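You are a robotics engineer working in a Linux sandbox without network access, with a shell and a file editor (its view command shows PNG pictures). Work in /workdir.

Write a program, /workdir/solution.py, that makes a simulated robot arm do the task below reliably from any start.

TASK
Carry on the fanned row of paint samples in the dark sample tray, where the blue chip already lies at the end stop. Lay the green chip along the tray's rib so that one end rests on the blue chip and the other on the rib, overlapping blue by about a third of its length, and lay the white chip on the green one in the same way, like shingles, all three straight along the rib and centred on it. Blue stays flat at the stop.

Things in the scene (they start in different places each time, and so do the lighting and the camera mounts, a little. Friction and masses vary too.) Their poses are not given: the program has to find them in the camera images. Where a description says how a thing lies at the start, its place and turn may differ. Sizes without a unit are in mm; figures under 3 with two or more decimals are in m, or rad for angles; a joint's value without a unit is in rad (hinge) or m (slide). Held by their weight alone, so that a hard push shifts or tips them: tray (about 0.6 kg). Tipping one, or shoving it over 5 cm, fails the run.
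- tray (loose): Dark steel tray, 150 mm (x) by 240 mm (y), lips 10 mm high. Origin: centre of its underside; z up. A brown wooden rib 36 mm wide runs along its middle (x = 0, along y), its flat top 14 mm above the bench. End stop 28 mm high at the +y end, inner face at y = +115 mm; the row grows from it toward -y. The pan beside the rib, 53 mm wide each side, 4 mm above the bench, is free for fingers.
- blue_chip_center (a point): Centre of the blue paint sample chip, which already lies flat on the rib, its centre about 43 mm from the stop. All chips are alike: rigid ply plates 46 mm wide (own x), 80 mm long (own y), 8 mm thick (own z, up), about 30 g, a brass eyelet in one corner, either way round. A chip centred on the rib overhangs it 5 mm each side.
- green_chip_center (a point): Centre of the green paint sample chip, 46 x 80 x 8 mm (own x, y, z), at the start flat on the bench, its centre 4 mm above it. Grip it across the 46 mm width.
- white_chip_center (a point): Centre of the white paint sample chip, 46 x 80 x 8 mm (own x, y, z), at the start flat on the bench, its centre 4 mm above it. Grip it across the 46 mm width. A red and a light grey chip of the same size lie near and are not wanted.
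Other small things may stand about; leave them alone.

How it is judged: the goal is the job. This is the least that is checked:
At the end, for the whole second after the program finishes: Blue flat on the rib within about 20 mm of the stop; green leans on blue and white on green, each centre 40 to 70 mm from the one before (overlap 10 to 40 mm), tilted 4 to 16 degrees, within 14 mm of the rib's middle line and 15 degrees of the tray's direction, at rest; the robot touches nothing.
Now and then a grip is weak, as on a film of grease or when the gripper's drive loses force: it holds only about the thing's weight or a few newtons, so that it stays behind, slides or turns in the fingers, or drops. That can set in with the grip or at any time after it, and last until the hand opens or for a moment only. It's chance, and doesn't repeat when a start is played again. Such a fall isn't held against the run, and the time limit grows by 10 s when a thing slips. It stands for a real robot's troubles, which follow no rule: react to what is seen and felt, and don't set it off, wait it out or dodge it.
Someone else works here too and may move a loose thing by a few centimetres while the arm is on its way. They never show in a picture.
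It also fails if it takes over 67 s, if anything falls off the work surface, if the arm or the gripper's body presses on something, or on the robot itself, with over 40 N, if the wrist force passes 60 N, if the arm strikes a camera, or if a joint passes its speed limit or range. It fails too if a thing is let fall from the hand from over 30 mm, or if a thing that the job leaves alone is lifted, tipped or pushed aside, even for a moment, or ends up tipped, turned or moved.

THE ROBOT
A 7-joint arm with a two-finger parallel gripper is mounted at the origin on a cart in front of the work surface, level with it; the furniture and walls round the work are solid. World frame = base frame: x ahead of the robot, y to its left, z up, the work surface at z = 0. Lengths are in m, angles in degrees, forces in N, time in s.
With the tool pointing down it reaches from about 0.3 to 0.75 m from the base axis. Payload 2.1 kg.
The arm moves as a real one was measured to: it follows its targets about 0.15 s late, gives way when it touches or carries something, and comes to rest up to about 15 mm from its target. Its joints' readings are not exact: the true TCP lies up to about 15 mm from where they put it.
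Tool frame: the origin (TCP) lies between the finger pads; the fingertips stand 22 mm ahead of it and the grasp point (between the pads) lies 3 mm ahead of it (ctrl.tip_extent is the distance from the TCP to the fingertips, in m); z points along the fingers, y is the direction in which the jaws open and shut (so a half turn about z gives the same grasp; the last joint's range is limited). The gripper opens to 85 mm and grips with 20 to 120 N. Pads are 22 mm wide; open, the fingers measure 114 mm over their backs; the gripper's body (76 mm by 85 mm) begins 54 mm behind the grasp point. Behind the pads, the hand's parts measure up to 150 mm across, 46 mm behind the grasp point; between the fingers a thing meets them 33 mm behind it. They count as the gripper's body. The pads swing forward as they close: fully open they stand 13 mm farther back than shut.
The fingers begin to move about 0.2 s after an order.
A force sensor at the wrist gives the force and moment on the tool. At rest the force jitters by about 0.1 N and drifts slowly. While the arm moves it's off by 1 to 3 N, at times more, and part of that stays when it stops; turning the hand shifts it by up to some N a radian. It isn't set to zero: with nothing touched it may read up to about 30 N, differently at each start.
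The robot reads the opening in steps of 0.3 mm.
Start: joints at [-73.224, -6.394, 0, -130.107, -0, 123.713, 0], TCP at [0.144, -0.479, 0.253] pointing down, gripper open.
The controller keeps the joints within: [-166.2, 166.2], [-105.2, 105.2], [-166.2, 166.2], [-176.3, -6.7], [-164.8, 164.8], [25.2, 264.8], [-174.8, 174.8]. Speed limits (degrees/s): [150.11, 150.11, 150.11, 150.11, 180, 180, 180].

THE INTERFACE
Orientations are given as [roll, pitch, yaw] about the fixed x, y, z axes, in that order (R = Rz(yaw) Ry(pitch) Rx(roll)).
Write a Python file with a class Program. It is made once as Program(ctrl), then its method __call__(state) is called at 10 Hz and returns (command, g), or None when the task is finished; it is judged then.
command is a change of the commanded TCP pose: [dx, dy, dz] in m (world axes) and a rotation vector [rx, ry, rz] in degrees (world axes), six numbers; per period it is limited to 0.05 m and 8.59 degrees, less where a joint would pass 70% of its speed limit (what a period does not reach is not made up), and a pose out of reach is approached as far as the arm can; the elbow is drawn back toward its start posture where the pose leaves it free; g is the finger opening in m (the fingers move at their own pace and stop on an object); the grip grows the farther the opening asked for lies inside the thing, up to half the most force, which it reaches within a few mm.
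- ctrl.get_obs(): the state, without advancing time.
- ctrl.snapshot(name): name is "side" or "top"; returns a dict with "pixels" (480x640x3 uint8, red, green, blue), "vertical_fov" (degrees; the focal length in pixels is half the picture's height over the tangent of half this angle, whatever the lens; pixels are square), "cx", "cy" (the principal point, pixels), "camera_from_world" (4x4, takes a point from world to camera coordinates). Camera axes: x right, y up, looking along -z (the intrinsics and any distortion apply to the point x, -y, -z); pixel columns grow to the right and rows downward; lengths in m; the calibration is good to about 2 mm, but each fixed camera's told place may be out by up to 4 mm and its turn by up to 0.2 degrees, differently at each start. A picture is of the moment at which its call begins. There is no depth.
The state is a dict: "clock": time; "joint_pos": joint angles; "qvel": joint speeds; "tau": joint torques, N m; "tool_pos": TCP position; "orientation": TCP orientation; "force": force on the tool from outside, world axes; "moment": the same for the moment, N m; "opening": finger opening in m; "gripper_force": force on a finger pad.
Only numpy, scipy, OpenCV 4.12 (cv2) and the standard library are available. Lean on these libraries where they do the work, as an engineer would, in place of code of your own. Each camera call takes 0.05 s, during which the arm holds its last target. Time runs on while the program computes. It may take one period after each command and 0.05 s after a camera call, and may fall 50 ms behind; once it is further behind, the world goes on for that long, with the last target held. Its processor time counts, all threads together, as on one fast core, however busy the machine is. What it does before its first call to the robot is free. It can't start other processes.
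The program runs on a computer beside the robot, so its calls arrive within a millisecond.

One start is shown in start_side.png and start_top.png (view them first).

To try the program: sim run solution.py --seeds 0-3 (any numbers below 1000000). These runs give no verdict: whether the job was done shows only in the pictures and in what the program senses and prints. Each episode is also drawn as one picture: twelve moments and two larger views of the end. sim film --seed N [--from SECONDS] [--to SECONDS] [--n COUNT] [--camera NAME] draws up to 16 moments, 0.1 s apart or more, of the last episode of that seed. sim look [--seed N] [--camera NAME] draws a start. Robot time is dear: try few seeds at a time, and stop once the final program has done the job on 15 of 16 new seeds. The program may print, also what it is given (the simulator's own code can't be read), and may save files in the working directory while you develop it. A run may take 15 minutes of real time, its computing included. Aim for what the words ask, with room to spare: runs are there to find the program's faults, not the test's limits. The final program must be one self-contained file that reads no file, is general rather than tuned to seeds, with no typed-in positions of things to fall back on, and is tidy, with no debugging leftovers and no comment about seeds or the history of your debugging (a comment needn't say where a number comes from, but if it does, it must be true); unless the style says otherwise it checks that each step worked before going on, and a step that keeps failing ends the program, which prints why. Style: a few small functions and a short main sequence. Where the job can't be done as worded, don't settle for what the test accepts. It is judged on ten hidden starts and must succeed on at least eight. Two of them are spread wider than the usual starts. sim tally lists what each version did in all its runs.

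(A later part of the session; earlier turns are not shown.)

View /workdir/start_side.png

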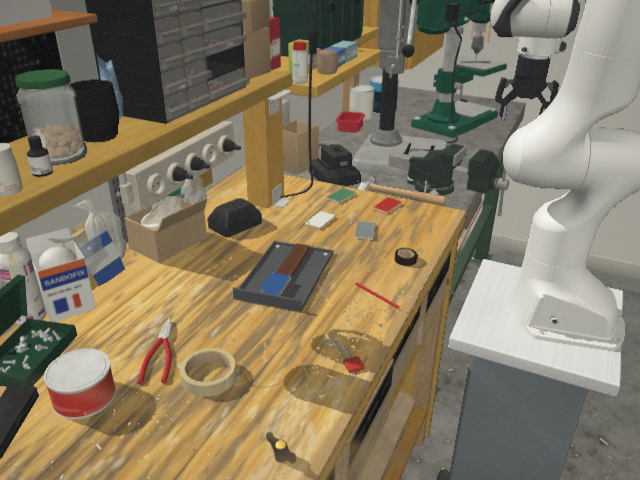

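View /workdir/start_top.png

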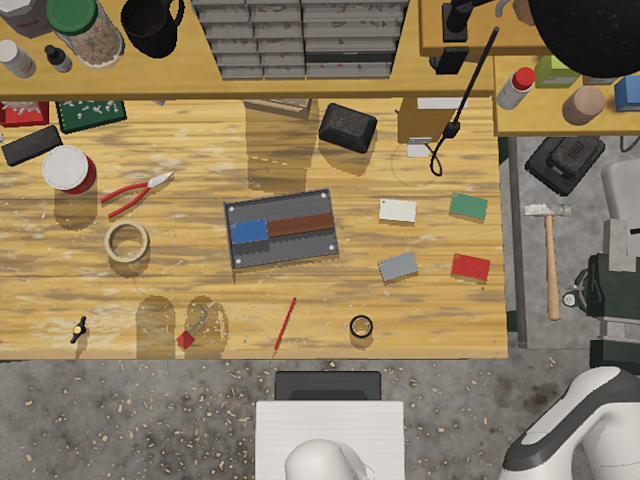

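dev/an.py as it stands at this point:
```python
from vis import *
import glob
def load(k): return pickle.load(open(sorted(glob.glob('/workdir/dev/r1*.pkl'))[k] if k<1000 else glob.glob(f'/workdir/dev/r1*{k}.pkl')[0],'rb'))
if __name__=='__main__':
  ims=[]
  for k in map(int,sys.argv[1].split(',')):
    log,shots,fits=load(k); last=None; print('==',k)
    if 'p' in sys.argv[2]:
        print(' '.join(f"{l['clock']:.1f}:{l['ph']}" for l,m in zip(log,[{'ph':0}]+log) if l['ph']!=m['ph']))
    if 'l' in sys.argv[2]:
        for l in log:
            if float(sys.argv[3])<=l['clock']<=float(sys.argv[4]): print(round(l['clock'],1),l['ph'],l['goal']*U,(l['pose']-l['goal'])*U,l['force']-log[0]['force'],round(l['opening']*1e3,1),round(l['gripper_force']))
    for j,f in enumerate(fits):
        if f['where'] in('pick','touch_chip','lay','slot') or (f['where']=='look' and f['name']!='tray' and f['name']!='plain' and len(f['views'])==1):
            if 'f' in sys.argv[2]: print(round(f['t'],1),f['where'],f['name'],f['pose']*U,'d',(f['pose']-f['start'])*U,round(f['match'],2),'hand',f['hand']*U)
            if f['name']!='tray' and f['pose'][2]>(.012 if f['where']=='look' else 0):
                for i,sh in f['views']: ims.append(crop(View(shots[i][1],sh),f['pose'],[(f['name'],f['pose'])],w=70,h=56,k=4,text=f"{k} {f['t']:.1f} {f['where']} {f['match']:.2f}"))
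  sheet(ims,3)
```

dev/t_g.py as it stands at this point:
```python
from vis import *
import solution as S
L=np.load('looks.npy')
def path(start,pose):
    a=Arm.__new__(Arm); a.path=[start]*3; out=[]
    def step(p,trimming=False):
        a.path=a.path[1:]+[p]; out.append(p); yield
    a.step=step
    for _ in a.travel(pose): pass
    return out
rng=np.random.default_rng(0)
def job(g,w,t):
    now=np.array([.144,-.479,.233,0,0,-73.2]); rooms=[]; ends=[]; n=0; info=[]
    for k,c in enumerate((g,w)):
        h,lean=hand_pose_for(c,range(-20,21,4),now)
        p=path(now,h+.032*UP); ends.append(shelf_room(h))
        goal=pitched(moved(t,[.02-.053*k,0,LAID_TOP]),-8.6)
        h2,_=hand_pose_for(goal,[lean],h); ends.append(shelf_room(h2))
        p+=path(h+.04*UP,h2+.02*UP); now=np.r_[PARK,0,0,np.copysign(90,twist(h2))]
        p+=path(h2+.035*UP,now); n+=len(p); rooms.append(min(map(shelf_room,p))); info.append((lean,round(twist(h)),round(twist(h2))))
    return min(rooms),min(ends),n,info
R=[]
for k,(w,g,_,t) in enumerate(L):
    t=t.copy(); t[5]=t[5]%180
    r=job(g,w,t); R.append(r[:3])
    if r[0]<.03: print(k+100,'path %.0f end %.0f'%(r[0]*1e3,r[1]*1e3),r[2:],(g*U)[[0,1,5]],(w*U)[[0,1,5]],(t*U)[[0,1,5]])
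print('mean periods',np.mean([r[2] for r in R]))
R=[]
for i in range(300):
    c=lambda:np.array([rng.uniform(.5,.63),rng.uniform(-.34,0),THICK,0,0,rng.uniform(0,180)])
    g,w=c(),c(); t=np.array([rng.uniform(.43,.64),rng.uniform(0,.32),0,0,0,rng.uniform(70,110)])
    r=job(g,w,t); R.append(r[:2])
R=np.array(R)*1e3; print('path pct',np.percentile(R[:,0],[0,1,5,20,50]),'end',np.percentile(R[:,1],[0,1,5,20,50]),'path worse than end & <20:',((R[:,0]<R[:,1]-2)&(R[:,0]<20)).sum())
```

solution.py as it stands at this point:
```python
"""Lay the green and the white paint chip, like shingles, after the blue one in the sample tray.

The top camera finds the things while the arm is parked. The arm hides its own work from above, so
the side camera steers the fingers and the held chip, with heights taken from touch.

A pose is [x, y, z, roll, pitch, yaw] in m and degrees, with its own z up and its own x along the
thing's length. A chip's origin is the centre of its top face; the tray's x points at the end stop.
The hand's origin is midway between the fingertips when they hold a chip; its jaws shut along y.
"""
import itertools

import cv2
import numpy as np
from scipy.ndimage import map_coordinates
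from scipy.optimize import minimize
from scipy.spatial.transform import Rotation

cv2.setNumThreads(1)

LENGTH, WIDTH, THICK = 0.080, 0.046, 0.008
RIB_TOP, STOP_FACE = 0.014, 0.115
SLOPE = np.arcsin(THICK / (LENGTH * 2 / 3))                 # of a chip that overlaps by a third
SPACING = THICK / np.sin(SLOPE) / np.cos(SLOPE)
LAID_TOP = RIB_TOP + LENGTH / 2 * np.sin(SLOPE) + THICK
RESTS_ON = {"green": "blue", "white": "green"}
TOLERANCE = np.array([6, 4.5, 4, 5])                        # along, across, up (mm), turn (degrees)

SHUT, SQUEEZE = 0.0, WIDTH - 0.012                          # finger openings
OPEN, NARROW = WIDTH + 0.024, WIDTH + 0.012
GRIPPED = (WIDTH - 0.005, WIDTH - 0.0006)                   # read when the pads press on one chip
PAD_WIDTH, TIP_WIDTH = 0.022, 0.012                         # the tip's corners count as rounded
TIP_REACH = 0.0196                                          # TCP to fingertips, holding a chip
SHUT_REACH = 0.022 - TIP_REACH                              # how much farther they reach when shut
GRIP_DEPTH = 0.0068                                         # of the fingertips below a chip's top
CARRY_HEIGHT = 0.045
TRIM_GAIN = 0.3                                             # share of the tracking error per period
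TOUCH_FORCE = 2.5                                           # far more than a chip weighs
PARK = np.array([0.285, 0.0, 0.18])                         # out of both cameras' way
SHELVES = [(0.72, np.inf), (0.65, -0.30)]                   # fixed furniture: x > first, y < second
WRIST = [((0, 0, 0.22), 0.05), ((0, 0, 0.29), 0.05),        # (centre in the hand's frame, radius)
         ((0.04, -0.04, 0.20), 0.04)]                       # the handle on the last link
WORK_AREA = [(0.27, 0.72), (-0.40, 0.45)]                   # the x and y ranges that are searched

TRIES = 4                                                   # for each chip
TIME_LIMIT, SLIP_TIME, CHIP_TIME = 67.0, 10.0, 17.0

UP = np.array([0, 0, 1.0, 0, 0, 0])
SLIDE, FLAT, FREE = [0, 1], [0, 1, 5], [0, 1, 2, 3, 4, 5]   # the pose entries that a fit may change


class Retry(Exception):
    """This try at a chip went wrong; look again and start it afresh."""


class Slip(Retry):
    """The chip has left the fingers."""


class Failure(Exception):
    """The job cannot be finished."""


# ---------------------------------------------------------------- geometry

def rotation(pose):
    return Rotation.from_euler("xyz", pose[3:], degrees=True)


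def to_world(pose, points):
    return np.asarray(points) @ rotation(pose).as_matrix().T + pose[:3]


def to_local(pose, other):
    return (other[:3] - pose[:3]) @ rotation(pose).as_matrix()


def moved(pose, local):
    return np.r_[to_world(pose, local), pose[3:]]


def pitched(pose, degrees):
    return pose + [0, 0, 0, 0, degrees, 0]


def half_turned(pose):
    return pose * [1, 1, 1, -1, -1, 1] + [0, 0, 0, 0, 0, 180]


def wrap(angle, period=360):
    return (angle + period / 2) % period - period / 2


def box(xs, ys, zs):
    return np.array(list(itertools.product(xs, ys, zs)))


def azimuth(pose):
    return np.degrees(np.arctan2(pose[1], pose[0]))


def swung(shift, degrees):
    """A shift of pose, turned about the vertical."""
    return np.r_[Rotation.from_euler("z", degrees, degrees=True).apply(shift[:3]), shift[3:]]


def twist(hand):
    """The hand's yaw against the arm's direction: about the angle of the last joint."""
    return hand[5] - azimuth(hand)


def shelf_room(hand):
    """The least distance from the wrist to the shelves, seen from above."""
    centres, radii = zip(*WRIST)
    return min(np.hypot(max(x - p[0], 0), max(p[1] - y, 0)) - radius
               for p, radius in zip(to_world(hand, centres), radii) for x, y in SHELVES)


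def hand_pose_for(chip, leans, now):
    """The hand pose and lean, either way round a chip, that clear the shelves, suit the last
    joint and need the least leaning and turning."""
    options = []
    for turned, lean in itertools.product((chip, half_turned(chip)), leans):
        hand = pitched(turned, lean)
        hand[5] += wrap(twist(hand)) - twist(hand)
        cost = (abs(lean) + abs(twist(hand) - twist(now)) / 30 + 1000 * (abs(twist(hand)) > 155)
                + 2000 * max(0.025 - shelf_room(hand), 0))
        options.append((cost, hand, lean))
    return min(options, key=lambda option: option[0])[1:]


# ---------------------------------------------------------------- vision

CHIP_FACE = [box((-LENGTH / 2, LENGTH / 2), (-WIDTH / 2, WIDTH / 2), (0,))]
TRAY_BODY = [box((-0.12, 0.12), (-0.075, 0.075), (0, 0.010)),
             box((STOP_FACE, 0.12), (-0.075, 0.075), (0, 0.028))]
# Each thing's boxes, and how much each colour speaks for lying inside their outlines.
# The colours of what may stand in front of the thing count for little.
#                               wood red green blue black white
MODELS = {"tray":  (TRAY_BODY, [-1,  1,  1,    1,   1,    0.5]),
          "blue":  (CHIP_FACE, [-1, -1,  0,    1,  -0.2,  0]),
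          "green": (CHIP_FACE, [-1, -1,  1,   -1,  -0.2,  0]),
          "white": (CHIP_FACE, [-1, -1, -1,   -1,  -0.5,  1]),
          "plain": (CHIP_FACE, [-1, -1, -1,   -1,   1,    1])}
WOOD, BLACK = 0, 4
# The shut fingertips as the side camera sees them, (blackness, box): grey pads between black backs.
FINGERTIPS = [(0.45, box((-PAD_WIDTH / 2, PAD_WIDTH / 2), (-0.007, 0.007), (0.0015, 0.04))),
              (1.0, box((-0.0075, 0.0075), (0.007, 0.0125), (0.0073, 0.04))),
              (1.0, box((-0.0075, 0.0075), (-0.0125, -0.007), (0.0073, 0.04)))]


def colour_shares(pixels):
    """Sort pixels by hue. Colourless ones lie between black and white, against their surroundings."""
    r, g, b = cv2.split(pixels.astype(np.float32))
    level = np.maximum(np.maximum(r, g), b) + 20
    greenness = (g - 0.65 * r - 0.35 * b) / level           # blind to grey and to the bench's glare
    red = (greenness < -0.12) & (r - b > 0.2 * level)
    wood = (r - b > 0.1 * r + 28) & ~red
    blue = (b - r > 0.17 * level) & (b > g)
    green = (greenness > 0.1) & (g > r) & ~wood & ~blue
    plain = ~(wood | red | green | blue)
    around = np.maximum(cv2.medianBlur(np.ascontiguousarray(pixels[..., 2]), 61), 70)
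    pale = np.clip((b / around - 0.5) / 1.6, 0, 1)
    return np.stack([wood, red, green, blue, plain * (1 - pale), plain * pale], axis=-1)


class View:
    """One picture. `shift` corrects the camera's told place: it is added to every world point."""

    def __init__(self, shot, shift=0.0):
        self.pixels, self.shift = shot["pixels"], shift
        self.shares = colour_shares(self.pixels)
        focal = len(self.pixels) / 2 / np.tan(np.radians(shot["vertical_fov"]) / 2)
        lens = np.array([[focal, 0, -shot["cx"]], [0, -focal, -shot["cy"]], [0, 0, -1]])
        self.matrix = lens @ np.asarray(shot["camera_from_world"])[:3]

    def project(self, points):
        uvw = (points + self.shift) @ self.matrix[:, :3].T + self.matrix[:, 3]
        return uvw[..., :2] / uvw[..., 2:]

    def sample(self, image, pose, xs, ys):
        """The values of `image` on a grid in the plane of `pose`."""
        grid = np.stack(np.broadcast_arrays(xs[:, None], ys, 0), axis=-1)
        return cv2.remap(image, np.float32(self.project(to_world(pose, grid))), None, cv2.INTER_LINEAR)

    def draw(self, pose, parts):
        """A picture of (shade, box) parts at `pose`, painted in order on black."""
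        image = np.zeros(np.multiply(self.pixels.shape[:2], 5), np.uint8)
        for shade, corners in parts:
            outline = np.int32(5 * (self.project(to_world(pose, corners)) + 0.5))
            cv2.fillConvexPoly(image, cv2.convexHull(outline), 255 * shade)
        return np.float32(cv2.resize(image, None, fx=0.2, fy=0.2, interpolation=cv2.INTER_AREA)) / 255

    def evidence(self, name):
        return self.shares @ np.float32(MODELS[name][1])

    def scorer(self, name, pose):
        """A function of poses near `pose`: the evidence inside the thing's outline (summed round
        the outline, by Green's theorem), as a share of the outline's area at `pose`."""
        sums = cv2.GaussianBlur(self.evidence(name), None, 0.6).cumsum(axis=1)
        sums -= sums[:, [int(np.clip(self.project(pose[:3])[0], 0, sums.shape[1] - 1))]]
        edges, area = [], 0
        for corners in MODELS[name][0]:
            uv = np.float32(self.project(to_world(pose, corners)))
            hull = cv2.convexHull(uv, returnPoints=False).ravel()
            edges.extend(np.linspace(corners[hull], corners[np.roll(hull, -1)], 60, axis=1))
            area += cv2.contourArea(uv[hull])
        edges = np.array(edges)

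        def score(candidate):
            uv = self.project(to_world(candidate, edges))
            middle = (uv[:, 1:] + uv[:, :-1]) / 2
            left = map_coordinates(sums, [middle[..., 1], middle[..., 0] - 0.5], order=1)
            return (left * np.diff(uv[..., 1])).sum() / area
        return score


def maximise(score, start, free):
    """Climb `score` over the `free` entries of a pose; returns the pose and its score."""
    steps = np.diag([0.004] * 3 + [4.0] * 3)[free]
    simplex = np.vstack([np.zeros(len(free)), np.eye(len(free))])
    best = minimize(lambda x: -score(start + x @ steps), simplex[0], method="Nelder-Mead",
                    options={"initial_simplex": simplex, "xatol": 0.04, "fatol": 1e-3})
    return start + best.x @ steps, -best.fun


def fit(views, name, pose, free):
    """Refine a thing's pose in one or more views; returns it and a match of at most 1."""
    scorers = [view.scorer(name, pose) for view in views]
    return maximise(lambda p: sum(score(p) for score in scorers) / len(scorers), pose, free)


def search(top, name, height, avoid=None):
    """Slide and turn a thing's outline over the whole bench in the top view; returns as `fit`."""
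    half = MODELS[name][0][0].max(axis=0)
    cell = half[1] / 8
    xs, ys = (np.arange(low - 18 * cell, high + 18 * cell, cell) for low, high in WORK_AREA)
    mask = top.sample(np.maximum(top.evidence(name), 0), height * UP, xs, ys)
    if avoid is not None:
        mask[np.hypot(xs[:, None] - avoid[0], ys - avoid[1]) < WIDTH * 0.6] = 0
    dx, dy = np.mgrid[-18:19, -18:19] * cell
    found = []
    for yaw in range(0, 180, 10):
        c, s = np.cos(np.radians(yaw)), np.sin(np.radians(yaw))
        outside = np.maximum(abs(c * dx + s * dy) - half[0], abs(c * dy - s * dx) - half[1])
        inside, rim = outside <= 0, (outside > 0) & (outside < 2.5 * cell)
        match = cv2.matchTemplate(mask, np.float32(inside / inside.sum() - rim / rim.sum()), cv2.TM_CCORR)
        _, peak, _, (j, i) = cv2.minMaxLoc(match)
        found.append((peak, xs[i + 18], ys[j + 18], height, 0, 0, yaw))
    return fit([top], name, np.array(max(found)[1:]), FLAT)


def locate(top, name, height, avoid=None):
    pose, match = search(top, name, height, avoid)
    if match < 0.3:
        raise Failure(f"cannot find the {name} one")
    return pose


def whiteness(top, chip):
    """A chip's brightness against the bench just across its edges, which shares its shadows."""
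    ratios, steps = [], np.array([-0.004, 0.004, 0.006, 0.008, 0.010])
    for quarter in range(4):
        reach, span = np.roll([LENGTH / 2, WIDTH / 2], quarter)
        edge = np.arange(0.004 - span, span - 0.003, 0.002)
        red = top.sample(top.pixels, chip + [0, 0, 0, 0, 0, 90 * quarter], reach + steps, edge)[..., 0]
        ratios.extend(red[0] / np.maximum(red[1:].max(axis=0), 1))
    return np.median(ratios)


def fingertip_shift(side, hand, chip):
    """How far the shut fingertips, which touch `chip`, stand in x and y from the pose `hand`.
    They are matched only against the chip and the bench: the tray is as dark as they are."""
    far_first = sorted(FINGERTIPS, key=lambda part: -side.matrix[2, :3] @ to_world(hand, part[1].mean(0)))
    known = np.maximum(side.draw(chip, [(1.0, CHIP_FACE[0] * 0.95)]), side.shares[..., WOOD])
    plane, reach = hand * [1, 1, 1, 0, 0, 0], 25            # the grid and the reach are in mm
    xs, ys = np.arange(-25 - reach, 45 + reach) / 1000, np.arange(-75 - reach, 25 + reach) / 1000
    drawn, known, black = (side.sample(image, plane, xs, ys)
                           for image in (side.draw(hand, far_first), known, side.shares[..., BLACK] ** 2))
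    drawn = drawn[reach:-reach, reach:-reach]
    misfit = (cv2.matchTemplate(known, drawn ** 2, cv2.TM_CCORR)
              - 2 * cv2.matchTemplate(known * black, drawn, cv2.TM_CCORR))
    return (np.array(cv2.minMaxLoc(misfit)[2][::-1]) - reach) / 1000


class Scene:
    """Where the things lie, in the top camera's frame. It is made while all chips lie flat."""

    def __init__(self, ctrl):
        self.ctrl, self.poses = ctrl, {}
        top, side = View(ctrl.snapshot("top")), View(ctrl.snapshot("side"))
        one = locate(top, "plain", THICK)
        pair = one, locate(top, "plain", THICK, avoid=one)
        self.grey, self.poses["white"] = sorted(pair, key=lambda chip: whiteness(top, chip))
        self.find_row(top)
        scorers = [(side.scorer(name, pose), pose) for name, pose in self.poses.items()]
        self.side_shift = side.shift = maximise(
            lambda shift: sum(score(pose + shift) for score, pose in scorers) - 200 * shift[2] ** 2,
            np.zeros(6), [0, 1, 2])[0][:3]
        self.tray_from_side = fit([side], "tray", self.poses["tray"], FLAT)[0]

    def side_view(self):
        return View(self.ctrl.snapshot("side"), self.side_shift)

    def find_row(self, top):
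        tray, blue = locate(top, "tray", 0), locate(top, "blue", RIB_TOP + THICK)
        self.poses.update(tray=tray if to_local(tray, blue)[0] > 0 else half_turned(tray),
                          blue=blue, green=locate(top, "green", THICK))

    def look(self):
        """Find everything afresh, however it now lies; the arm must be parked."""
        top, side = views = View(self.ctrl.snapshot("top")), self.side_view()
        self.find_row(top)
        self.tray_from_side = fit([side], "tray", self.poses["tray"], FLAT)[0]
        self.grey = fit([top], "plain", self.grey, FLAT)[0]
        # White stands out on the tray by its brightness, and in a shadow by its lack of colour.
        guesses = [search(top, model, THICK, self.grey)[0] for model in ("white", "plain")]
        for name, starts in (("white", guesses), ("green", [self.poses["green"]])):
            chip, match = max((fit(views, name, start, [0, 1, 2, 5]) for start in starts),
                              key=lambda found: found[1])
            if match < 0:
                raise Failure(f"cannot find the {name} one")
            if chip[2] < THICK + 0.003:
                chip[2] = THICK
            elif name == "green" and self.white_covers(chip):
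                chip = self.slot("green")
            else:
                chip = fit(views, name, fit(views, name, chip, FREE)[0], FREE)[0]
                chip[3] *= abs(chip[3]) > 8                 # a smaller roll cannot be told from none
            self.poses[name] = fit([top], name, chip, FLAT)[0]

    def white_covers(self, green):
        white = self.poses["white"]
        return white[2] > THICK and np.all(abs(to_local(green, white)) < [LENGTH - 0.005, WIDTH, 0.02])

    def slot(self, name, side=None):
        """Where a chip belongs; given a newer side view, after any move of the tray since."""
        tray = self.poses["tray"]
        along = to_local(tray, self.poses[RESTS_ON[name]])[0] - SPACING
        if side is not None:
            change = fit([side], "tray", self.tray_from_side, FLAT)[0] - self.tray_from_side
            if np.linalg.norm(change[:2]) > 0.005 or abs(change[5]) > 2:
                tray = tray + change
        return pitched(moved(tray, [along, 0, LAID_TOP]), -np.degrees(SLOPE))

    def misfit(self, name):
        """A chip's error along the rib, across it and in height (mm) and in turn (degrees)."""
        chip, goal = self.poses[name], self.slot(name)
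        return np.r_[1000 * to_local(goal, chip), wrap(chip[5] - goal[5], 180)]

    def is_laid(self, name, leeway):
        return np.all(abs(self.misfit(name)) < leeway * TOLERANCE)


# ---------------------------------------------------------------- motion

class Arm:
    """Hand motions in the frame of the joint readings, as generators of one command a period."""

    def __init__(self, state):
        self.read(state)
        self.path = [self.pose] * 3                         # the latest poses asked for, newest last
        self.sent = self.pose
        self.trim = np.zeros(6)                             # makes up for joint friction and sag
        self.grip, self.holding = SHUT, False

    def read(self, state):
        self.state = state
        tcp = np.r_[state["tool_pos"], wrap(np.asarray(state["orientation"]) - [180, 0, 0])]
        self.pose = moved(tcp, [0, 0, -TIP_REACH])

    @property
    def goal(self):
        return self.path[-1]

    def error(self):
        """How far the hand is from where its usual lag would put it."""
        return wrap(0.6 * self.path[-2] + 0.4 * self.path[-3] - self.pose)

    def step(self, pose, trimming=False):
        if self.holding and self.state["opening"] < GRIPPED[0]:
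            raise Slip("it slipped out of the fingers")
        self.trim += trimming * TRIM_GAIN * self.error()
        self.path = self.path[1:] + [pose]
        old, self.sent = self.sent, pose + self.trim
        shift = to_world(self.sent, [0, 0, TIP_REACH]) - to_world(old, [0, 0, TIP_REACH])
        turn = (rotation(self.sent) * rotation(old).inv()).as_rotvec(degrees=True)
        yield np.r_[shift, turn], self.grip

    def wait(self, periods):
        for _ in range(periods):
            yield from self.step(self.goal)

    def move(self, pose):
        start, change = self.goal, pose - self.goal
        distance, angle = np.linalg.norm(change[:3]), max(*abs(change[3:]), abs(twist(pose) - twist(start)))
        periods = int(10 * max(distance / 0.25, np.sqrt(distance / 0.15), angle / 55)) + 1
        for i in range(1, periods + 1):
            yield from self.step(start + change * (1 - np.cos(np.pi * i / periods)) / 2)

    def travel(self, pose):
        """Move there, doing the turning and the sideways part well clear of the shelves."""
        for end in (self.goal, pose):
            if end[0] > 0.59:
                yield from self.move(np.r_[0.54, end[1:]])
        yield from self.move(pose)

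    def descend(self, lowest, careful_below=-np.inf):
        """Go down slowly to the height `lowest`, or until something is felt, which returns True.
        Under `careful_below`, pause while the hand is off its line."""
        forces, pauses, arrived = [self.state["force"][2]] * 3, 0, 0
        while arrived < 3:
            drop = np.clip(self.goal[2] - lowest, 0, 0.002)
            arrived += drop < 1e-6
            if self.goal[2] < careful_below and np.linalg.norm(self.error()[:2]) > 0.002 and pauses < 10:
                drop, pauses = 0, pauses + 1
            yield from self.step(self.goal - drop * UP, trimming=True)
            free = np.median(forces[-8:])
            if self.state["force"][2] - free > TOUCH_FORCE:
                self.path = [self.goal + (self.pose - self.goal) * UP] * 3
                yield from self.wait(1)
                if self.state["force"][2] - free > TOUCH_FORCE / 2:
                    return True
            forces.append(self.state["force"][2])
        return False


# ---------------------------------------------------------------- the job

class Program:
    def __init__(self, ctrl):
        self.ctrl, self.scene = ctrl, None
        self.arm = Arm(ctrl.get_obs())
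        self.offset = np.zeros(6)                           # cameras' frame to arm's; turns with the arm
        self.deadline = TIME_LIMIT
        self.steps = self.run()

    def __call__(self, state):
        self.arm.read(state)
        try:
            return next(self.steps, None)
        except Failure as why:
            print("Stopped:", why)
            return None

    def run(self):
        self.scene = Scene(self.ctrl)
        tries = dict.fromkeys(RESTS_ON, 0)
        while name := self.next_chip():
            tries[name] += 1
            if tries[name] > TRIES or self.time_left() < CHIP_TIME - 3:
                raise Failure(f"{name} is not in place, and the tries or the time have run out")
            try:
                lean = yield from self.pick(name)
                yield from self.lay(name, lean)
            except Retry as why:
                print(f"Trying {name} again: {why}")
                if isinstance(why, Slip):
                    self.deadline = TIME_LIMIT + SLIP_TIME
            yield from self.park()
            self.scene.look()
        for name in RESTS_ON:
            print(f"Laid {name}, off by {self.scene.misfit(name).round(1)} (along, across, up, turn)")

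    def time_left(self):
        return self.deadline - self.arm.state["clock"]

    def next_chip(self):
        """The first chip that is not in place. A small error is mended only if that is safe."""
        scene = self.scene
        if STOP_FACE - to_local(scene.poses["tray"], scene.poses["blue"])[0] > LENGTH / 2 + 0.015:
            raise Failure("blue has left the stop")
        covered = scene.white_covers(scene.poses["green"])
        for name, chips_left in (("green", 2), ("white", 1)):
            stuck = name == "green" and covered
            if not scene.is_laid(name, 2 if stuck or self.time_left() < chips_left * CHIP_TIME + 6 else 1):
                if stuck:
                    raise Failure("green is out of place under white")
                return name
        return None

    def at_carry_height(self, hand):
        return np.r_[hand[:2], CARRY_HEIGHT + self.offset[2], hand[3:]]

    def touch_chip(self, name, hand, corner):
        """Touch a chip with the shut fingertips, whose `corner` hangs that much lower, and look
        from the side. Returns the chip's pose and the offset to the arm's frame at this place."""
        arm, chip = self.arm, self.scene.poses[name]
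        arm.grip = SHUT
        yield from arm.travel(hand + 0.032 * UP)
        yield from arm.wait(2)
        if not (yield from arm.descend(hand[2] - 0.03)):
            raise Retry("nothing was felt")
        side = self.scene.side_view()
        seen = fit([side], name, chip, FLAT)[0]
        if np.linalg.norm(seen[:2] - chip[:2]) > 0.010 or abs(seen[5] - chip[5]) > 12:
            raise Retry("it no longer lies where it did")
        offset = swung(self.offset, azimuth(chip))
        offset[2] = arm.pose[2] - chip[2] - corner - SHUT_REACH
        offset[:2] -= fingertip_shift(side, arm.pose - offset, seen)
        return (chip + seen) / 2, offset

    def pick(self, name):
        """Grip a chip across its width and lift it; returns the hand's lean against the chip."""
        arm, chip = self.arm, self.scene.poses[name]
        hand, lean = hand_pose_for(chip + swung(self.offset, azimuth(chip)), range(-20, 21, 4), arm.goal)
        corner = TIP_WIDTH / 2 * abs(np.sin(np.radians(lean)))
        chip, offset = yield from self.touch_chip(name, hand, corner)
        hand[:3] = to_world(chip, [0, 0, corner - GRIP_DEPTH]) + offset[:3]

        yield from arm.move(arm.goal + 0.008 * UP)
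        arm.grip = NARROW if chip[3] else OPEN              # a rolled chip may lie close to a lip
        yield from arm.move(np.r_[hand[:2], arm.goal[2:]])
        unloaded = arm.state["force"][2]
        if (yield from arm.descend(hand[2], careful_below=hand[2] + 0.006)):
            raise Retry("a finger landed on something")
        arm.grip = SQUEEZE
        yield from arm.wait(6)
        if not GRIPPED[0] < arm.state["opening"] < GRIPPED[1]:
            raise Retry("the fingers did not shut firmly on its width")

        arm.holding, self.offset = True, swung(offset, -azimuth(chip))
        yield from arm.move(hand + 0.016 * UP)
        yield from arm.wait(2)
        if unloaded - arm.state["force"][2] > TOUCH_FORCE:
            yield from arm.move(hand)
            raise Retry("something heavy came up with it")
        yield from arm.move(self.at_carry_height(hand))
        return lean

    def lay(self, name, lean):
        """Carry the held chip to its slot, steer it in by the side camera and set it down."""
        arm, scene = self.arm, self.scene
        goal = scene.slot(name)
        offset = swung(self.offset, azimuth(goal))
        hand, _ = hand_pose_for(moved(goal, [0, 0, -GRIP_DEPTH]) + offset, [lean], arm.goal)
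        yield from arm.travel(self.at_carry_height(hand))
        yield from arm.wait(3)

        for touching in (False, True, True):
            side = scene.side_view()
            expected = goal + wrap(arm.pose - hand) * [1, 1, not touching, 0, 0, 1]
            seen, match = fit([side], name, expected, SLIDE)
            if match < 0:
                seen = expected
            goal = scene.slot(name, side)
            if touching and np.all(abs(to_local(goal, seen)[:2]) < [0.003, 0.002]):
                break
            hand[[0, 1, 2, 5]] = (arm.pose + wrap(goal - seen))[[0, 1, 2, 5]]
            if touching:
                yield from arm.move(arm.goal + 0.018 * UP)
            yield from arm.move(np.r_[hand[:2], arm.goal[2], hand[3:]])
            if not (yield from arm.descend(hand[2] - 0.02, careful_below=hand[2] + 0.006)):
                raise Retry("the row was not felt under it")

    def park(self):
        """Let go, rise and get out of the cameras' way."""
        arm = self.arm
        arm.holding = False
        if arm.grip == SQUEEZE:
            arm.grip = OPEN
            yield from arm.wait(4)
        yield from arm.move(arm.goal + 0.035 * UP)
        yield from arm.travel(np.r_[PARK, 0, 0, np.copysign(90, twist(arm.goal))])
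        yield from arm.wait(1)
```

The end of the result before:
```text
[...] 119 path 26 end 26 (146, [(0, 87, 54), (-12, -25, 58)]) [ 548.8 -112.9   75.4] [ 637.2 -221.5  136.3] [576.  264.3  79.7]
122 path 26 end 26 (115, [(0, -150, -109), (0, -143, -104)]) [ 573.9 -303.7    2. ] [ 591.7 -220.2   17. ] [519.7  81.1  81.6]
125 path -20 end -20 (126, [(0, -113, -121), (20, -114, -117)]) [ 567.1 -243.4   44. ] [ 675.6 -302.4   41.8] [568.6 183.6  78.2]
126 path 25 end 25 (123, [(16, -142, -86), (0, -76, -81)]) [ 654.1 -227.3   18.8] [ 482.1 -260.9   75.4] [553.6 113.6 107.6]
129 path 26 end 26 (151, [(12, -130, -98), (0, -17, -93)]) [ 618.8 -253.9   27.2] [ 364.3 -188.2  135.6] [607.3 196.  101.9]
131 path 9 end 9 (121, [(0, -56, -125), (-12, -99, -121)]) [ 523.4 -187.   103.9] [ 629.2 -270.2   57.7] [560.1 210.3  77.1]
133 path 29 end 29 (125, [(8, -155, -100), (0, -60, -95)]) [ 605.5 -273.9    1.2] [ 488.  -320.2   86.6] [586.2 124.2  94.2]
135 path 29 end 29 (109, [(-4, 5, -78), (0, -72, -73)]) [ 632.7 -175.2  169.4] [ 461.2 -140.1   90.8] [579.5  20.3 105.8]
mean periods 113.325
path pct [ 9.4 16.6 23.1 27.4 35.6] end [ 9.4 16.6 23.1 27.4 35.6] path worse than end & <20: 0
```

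```bash
cd /workdir/dev && cat > t_h.py <<'E'
from an import *
for f in sorted(glob.glob('r1*.pkl'))[5:]:
    log,shots,fits=pickle.load(open(f,'rb'))
    P=np.array([l['pose'] for l in log]); F=np.array([l['force'] for l in log])-log[0]['force']
    room=np.array([shelf_room(p) for p in P]); i=room.argmin()
    lat=[]
    for j,l in enumerate(log):
        if 'descend' in l['ph']:
            k=j
            while 'descend' in log[k]['ph']: k-=1
            lat.append((np.linalg.norm(F[j,:2]-F[k,:2]),np.linalg.norm(F[j,:2]),l['clock']))
    print(f[-8:],'min room',round(room[i]*1e3),P[i]*U,'F there',F[i],'| max lateral in descend',np.round(max(lat),1),'max abs lateral',np.linalg.norm(F[:,:2],axis=1).max().round(1))
    if room[i]<-.005:
        for j in np.where(room<0)[0][::4]: print('    ',round(log[j]['clock'],1),log[j]['ph'],round(room[j]*1e3),P[j]*U,F[j])
        if f[-8:]=='1048.pkl': break
E
python t_h.py | head -70
```

```text
7816.pkl min room 95 [551.7 217.3  55.   -1.9  -9.9  73.2] F there [-1.3 -3.5  1. ] | max lateral in descend [2.4 4.2 3.7] max abs lateral 5.8
1487.pkl min room 38 [608.6 148.1  53.8  -1.9  -9.1  88.5] F there [ 0.  -1.5  1.3] | max lateral in descend [ 7.1  6.6 18.7] max abs lateral 6.6
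8792.pkl min room 38 [633.2 -93.2  42.9   0.2  -6.2 -12.6] F there [1.  0.8 1. ] | max lateral in descend [4.6 4.5 5.1] max abs lateral 4.5
9184.pkl min room 9 [ 642.  -269.3   45.3    1.1   13.  -162.1] F there [-0.2 -0.1  0.2] | max lateral in descend [ 4.8  5.3 38.3] max abs lateral 5.3
4846.pkl min room 87 [ 497.7 -228.1   38.3    0.1   -0.7  -12.6] F there [-0.8 -0.3  0.4] | max lateral in descend [6.3 6.4 3.8] max abs lateral 6.4
3156.pkl min room -4 [ 661.  -306.9   41.7    0.8   19.6 -137.7] F there [ 0.1 -0.6  0.2] | max lateral in descend [ 4.7  6.  17.5] max abs lateral 6.0
7261.pkl min room 40 [ 576.7 -265.5   43.8    1.3    1.8 -164.7] F there [ 0.2 -0.7  0.4] | max lateral in descend [ 2.8  1.6 36.9] max abs lateral 2.7
3850.pkl min room 19 [ 620.7 -287.9   17.2    0.1   20.  -121.5] F there [-0.7  0.3 -0.2] | max lateral in descend [5.1 4.7 3.9] max abs lateral 4.7
5980.pkl min room 80 [594.4 -26.9  52.6   2.    8.2 -84.4] F there [-0.1 -0.5  0.8] | max lateral in descend [ 2.4  1.3 14. ] max abs lateral 7.5
2576.pkl min room 106 [ 545.1 -162.9   44.     0.1   -0.   -60.7] F there [-0.1  0.6  0.4] | max lateral in descend [ 3.5  3.  10. ] max abs lateral 4.0
5501.pkl min room 51 [ 558.1 -288.3   43.9    1.5    1.6 -160.7] F there [-2.1 -0.2 -0. ] | max lateral in descend [5.6 5.6 3.5] max abs lateral 5.6
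6580.pkl min room 60 [610.5 306.9  44.6   0.1  -0.1 -65.4] F there [0.2 0.1 1.1] | max lateral in descend [ 3.7  2.7 38.7] max abs lateral 3.0
5817.pkl min room -2 [ 613.2 -233.1   40.6   -0.4   -4.5   18.1] F there [ 0.4 -0.6 -0.9] | max lateral in descend [ 6.1  6.2 29.7] max abs lateral 6.2
5976.pkl min room 20 [ 638.5 -272.5   45.8   -0.3  -22.5  -15.8] F there [ 0.3 -0.7 -0. ] | max lateral in descend [ 4.3  4.2 22.7] max abs lateral 4.2
7155.pkl min room 35 [611.  151.5  54.9  -1.8  -8.9  89.1] F there [-0.3 -1.5  1.6] | max lateral in descend [ 2.7  2.4 46.1] max abs lateral 8.3
1048.pkl min room -9 [ 618.6 -274.5   34.9    1.7   12.    70.4] F there [-14.7  -2.4  -1.7] | max lateral in descend [19.6  1.7 27.2] max abs lateral 21.0
     24.2 pick/touch_chip/wait -6 [ 631.7 -287.3   42.4   -1.8   11.5   73.9] [1.1 0.2 0. ]
     24.6 pick/touch_chip/descend -7 [ 627.7 -287.8   40.3   -0.5   11.6   73.5] [-7.8  2.   1.6]
     25.0 pick/move -8 [ 623.4 -289.6   34.3    0.5   11.7   71.8] [-15.7   2.    3.6]
     25.4 pick/move -8 [ 620.3 -289.9   34.4    1.4   11.9   71.6] [-19.9   3.6  -0.8]
     25.8 pick/descend -9 [ 618.9 -281.5   34.6    1.6   12.    70.5] [-15.5  -4.1  -1.2]
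     26.2 pick/descend -8 [ 619.2 -261.1   38.4    1.7   11.8   71.2] [-9.  -1.7 -1.8]
     26.6 pick/descend -7 [ 627.3 -259.    37.2   -0.9   11.5   71.7] [1.3 0.8 0. ]
     27.0 pick/descend -2 [ 620.3 -264.4   32.6   -0.6   12.    71.7] [ 1.   0.4 -0.4]
     27.4 pick/descend 0 [ 616.8 -264.    27.5   -0.    12.1   71.7] [1.4 0.6 0.2]
     29.1 park/travel/move -6 [ 628.6 -267.2   45.1   -1.9   12.    71.4] [ 1.3 -0.2 -0. ]
     34.6 pick/touch_chip/wait -4 [ 628.2 -292.7   43.1   -2.    12.9   73.5] [1.7 0.4 0.3]
     35.0 pick/touch_chip/descend -7 [ 627.2 -292.4   40.7   -0.8   12.6   72.8] [-3.2  1.   1.2]
     35.4 pick/move -8 [ 622.3 -289.4   36.2    0.7   11.9   71.9] [-9.6  2.2  0.3]
     35.8 pick/move -8 [ 620.2 -288.8   37.4    1.4   12.1   71.9] [-13.1   0.9  -1.6]
     36.2 pick/descend -8 [ 619.3 -272.2   38.6    1.7   11.9   71.5] [-9.3 -1.4 -1.3]
     36.6 pick/descend -8 [ 621.3 -259.6   41.9    1.1   11.7   71.9] [-1.5  0.  -0.2]
     37.0 pick/descend -3 [ 621.7 -260.9   34.7   -0.4   11.5   71.9] [1.4 0.1 0.1]
     37.4 pick/descend -1 [ 618.7 -264.    33.2   -0.3   11.7   71.6] [1.2 0.4 0.3]
     39.2 park/move -4 [ 624.4 -266.2   37.2   -1.1   12.1   71.8] [ 2.5  0.3 -1. ]
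     39.6 park/travel/move -2 [ 623.9 -268.2   57.9   -1.7   12.1   71.4] [1.5 0.8 1.1]
     45.1 pick/touch_chip/descend -7 [ 628.7 -293.4   41.1   -1.7   13.2   72.1] [-2.   1.   0.3]
     45.5 pick/move -8 [ 622.8 -289.9   37.1    0.2   12.4   70.9] [-11.1   1.2   2.9]
     45.9 pick/move -8 [ 619.6 -289.6   38.     1.3   12.5   71.1] [-14.6   2.9  -1.5]
     46.3 pick/descend -8 [ 619.2 -280.7   38.2    1.6   12.    71.4] [-11.6  -3.3  -0.3]
     46.7 pick/descend -8 [ 619.6 -261.1   42.3    1.7   11.9   72.1] [-4.2 -0.6 -0.5]
     47.1 pick/descend -5 [ 624.  -258.8   37.3   -0.4   11.4   71.9] [1.5 0.3 0.5]
     47.5 pick/descend -1 [ 619.1 -264.2   34.    -0.4   11.7   71.5] [1.3 0.6 0.3]
     48.2 pick/wait 0 [ 616.8 -262.6   27.3    0.1   11.7   71.7] [1.4 0.4 0.2]
     48.9 park/wait 0 [ 616.8 -262.9   27.5    0.    11.8   71.7] [0.9 0.6 0.1]
     49.3 park/move -2 [ 619.9 -264.3   30.5   -0.4   11.9   71.6] [ 0.7  0.4 -0.5]
     49.7 park/travel/move -6 [ 629.4 -267.6   60.4   -2.2   11.9   71.1] [1.9 0.8 0.6]
     55.2 pick/touch_chip/descend -7 [ 629.8 -293.3   40.8   -2.    13.    72.3] [-1.3  1.   0.4]
     55.6 pick/touch_chip/descend -8 [ 623.8 -290.5   38.9   -0.1   12.4   71.2] [-9.   1.1  2.2]
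     56.0 pick/move -8 [ 620.6 -289.2   34.1    1.    12.2   70.9] [-14.5   2.8   0. ]
     56.4 pick/move -8 [ 619.2 -288.5   35.     1.6   12.2   71.1] [-16.   -2.4  -1.2]
     56.8 pick/descend -8 [ 618.7 -268.2   36.6    2.    11.9   71.8] [-9.1 -1.7 -1.4]
     57.2 pick/descend -8 [ 623.4 -258.2   38.9    0.5   11.6   71.9] [-2.2 -0.  -0.2]
     57.6 pick/descend -3 [ 622.3 -261.6   33.3   -0.6   11.5   71.5] [ 0.7  1.  -0.4]
     58.0 pick/descend 0 [ 617.8 -263.8   30.1   -0.2   11.7   71.4] [1.1 0.8 0.3]
     58.7 pick/wait 0 [ 616.7 -263.1   24.8    0.1   11.9   71.7] [ 1.1  0.2 -0. ]
     59.1 park/wait 0 [ 616.6 -263.2   24.9    0.1   11.9   71.7] [1.1 0.3 0.1]
     59.5 park/move 0 [ 617.1 -263.5   25.4   -0.    12.    71.7] [ 0.6  0.4 -0.6]
     59.9 park/travel/move -7 [ 630.2 -267.8   54.2   -2.3   12.    71.2] [1.6 0.6 1.1]
```

```bash
cd /workdir && python - <<'E'
s=open('solution.py').read()
s=s.replace('''PARK = np''','''BUMP_FORCE = 12.0                                           # far more than the sensor wanders
LEANS = range(-28, 29, 4)                                   # of the hand along a chip
PARK = np''',1)
s=s.replace("range(-20, 21, 4)","LEANS")
s=s.replace('''        forces, pauses, arrived = [self.state["force"][2]] * 3, 0, 0
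''','''        forces, pauses, arrived = [np.array(self.state["force"])] * 3, 0, 0
''')
s=s.replace('''            free = np.median(forces[-8:])
''','''            if not self.holding and np.linalg.norm((self.state["force"] - forces[0])[:2]) > BUMP_FORCE:
                raise Retry("the arm met something from the side")
            free = np.median(forces[-8:], axis=0)[2]
''')
s=s.replace('''            forces.append(self.state["force"][2])''','''            forces.append(np.array(self.state["force"]))''')
open('solution.py','w').write(s)
E
diff dev/v8.py solution.py; cd dev; sed -i 's/range(-20,21,4)/LEANS/' t_g.py; python t_g.py | grep -E "^(125|131|126|path)"; cd ..; sim run dev/rec.py --seeds 203,125
```

```text
37a38,39
> BUMP_FORCE = 12.0                                           # far more than the sensor wanders
> LEANS = range(-28, 29, 4)                                   # of the hand along a chip
40c42,43
< SHELF_HEIGHT = 0.29
---
> WRIST = [((0, 0, 0.22), 0.05), ((0, 0, 0.29), 0.05),        # (centre in the hand's frame, radius)
>          ((0.04, -0.04, 0.20), 0.04)]                       # the handle on the last link
111,112c114,115
<     """The least distance from the shelves to the wrist and to the grip that sticks out of it."""
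<     wrist, grip = to_world(hand, [[0, 0, SHELF_HEIGHT], [0.07, 0, SHELF_HEIGHT - 0.04]])
---
>     """The least distance from the wrist to the shelves, seen from above."""
>     centres, radii = zip(*WRIST)
114c117
<                for p, radius in ((wrist, 0.055), (grip, 0.025)) for x, y in SHELVES)
---
>                for p, radius in zip(to_world(hand, centres), radii) for x, y in SHELVES)
409c412
<         forces, pauses, arrived = [self.state["force"][2]] * 3, 0, 0
---
>         forces, pauses, arrived = [np.array(self.state["force"])] * 3, 0, 0
416c419,421
<             free = np.median(forces[-8:])
---
>             if not self.holding and np.linalg.norm((self.state["force"] - forces[0])[:2]) > BUMP_FORCE:
>                 raise Retry("the arm met something from the side")
>             free = np.median(forces[-8:], axis=0)[2]
422c427
<             forces.append(self.state["force"][2])
---
>             forces.append(np.array(self.state["force"]))
504c509
<         hand, lean = hand_pose_for(chip + swung(self.offset, azimuth(chip)), range(-20, 21, 4), arm.goal)
---
>         hand, lean = hand_pose_for(chip + swung(self.offset, azimuth(chip)), LEANS, arm.goal)
125 path 1 end 1 (126, [(0, -113, -121), (28, -114, -117)]) [ 567.1 -243.4   44. ] [ 675.6 -302.4   41.8] [568.6 183.6  78.2]
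126 path 25 end 25 (123, [(16, -142, -86), (0, -76, -81)]) [ 654.1 -227.3   18.8] [ 482.1 -260.9   75.4] [553.6 113.6 107.6]
131 path 26 end 26 (121, [(0, -56, -125), (28, -99, -121)]) [ 523.4 -187.   103.9] [ 629.2 -270.2   57.7] [560.1 210.3  77.1]
path pct [19.9 22.  23.8 27.4 35.6] end [19.9 22.  23.8 27.6 35.6] path worse than end & <20: 0
seed 203: stopped at 29.32 s: the arm or the gripper's body pressed on something with over 40 N (arm wrist2 on wall_shelves_c13) (29.32 s, 0.43 s of it while the program computed)
  peaks (forces smoothed over 0.04 s; joint_speed as a share of its limit): {'wrist_N': 17.79, 'joint_speed': 0.67}; upsets: ['green_chip was moved 23 mm at 2.0 s']
  printed:
    Trying green again: it no longer lies where it did
      look t 6.9 [array([-209.1,  -86.9,   11.5,  -73.6]), array([-183.6, -227.7,    7.6,   -9.3])]
      grip green t 13.5 offset [  4.5 -11.8   3.1] yaw 7 lean 0 hand in chip [-1.1  0.7 -6.4] chip pushed [ 1.7 -0.7  0. ] 44.1 61
      look t 21.3 [array([-3.3,  0.3,  0.7, -0.5]), array([-388.9, -227.5,   38.8,   -9.2])]
seed 125: ran (43.81 s, 0.61 s of it while the program computed)
  peaks (forces smoothed over 0.04 s; joint_speed as a share of its limit): {'wrist_N': 7.99, 'joint_speed': 0.5}; upsets: ['green_chip was moved 32 mm at 1.5 s']
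  printed:
    Trying green again: it no longer lies where it did
      look t 6.5 [array([-418.2, -110.7,   43.2,  -32.9]), array([  -5.5, -204.7,  -19.4,  -36.4])]
      grip green t 13.1 offset [ 5.4 -5.4  3.9] yaw 46 lean 0 hand in chip [-0.5  0.7 -6.7] chip pushed [ 1.3 -3.5  0. ] 44.1 61
      look t 20.8 [array([-1.5,  2.6,  0.7, -2.1]), array([-421.1, -203.6,   43.7,  -36.4])]
      grip white t 30.8 offset [  4.3 -10.3   2.6] yaw 43 lean 28 hand in chip [-1.1  3.7 -3.7] chip pushed [ 0.4 -4.1  0. ] 43.4 61
      look t 42.2 [array([-1.5,  0.8,  0.2, -0.2]), array([-2.2,  0.8,  0.9,  0.1])]
    Laid green, off by [-1.5  0.8  0.2 -0.2] (along, across, up, turn)
    Laid white, off by [-2.2  0.8  0.9  0.1] (along, across, up, turn)
    r1799218334932335851.pkl offset [  4.3 -10.3   2.6]
seed 125 drawn, picture: /workdir/pics/film_43_125.png
seed 203 drawn, picture: /workdir/pics/film_43_203.png
2 run
```

```bash
cd /workdir && sim film --seed 203 --from 27.2 --to 29.3 --n 8 --camera top; sim film --seed 203 --from 22 --to 29.3 --n 12 --camera side
```

View /workdir/pics/film_43_203.png

```text
picture: /workdir/pics/part_2_203.png
picture: /workdir/pics/part_3_203.png
```

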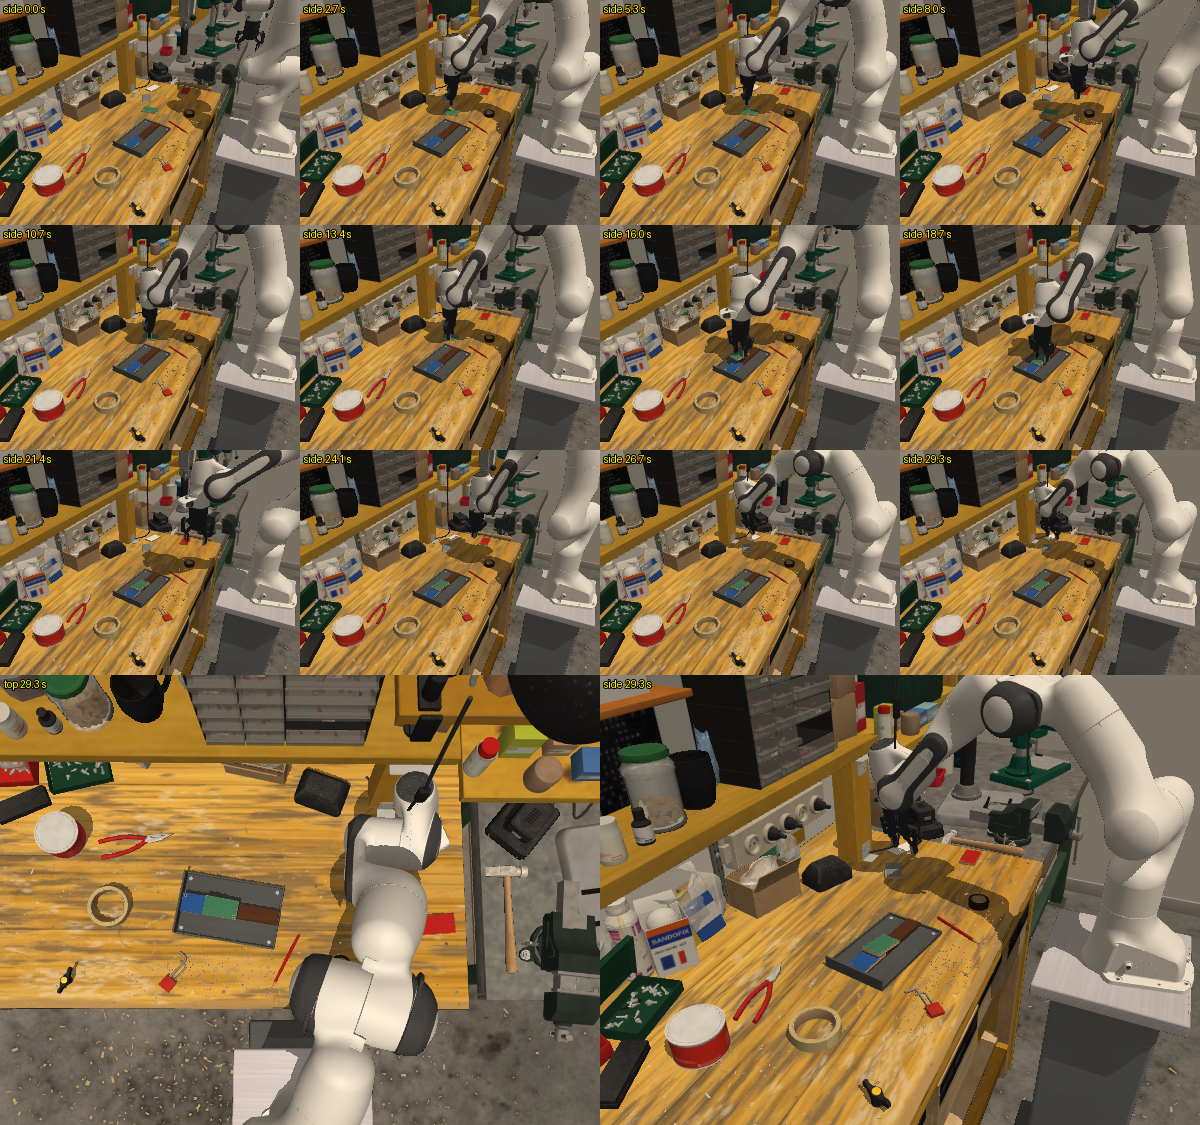

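View /workdir/pics/part_2_203.png

```bash
cd /workdir/dev && cat > t_i.py <<'E'
from an import *
np.set_printoptions(precision=3)
c=np.array([.6298,-.2768,.008,0,0,71.8]); c=c+swung(np.array([.0045,-.0118,.0031,0,0,0]),azimuth(c))
now=np.r_[PARK,0,0,90]
h,l=hand_pose_for(c,LEANS,now); print(h,l,shelf_room(h)); print(to_world(h,[[0,0,.2],[0,0,.25],[0,0,.3],[0,0,.35]]))
for t in (c,half_turned(c)):
    print([(l,round(shelf_room(pitched(t,l))*1e3)) for l in LEANS])
log,shots,fits=load(1048)
top=View(shots[0][1]); side=View(shots[1][1])
a=cv2.resize(top.pixels[40:200,360:540,::-1],None,fx=5,fy=5,interpolation=cv2.INTER_CUBIC)
b=cv2.resize(side.pixels[20:180,220:400,::-1],None,fx=5,fy=5,interpolation=cv2.INTER_CUBIC)
cv2.imwrite('m.png',np.hstack([a,b]))
E
python t_i.py
```

View /workdir/dev/m.png

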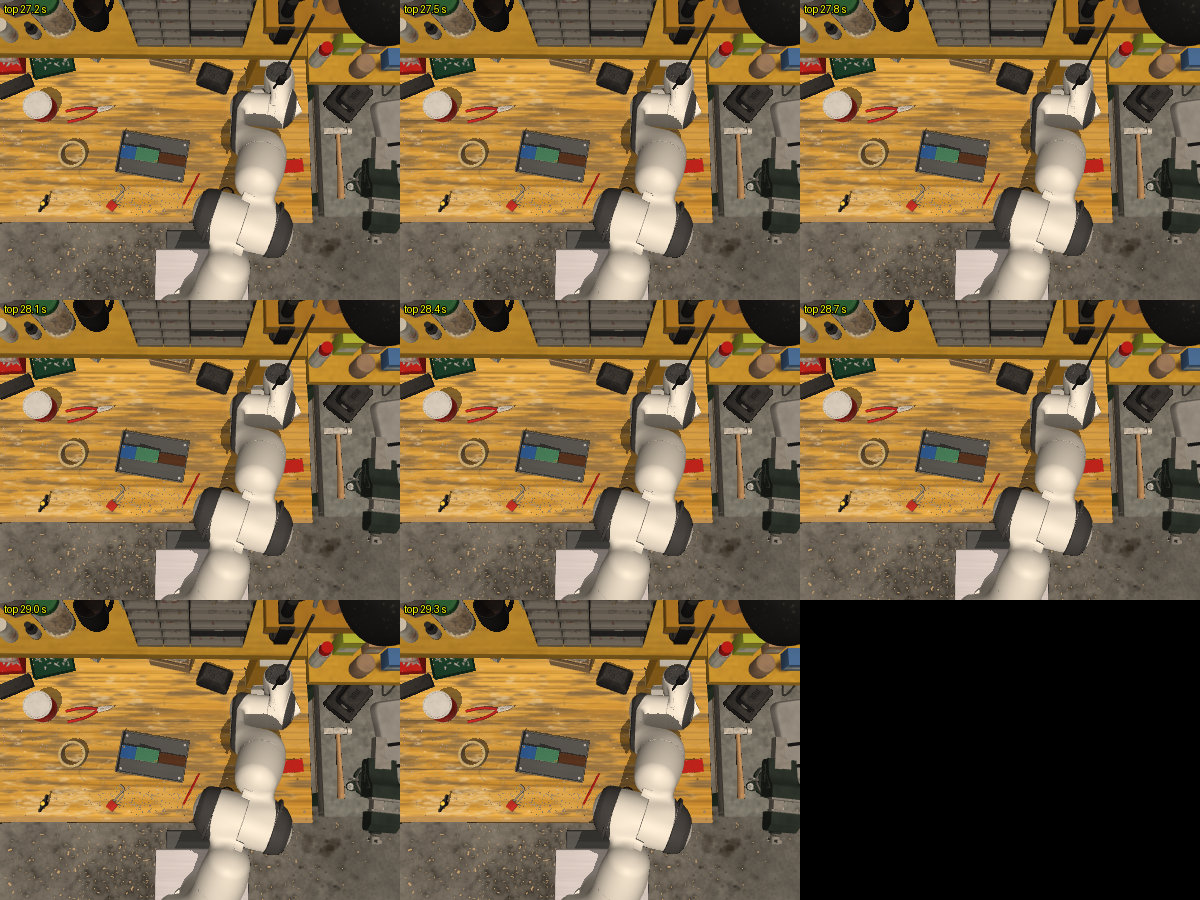

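```text
[   0.629   -0.289    0.011    0.     -16.    -108.2  ] -16 0.01586172242756105
[[ 0.646 -0.237  0.203]
 [ 0.651 -0.224  0.251]
 [ 0.655 -0.211  0.299]
 [ 0.659 -0.198  0.348]]
[(-28, -39), (-24, -40), (-20, -40), (-16, -40), (-12, -40), (-8, -31), (-4, -24), (0, -27), (4, -20), (8, -9), (12, -12), (16, -16), (20, -20), (24, -24), (28, -28)]
[(-28, -2), (-24, 4), (-20, 10), (-16, 16), (-12, 4), (-8, -9), (-4, -20), (0, -27), (4, -24), (8, -20), (12, -15), (16, -10), (20, -6), (24, -1), (28, 3)]
```

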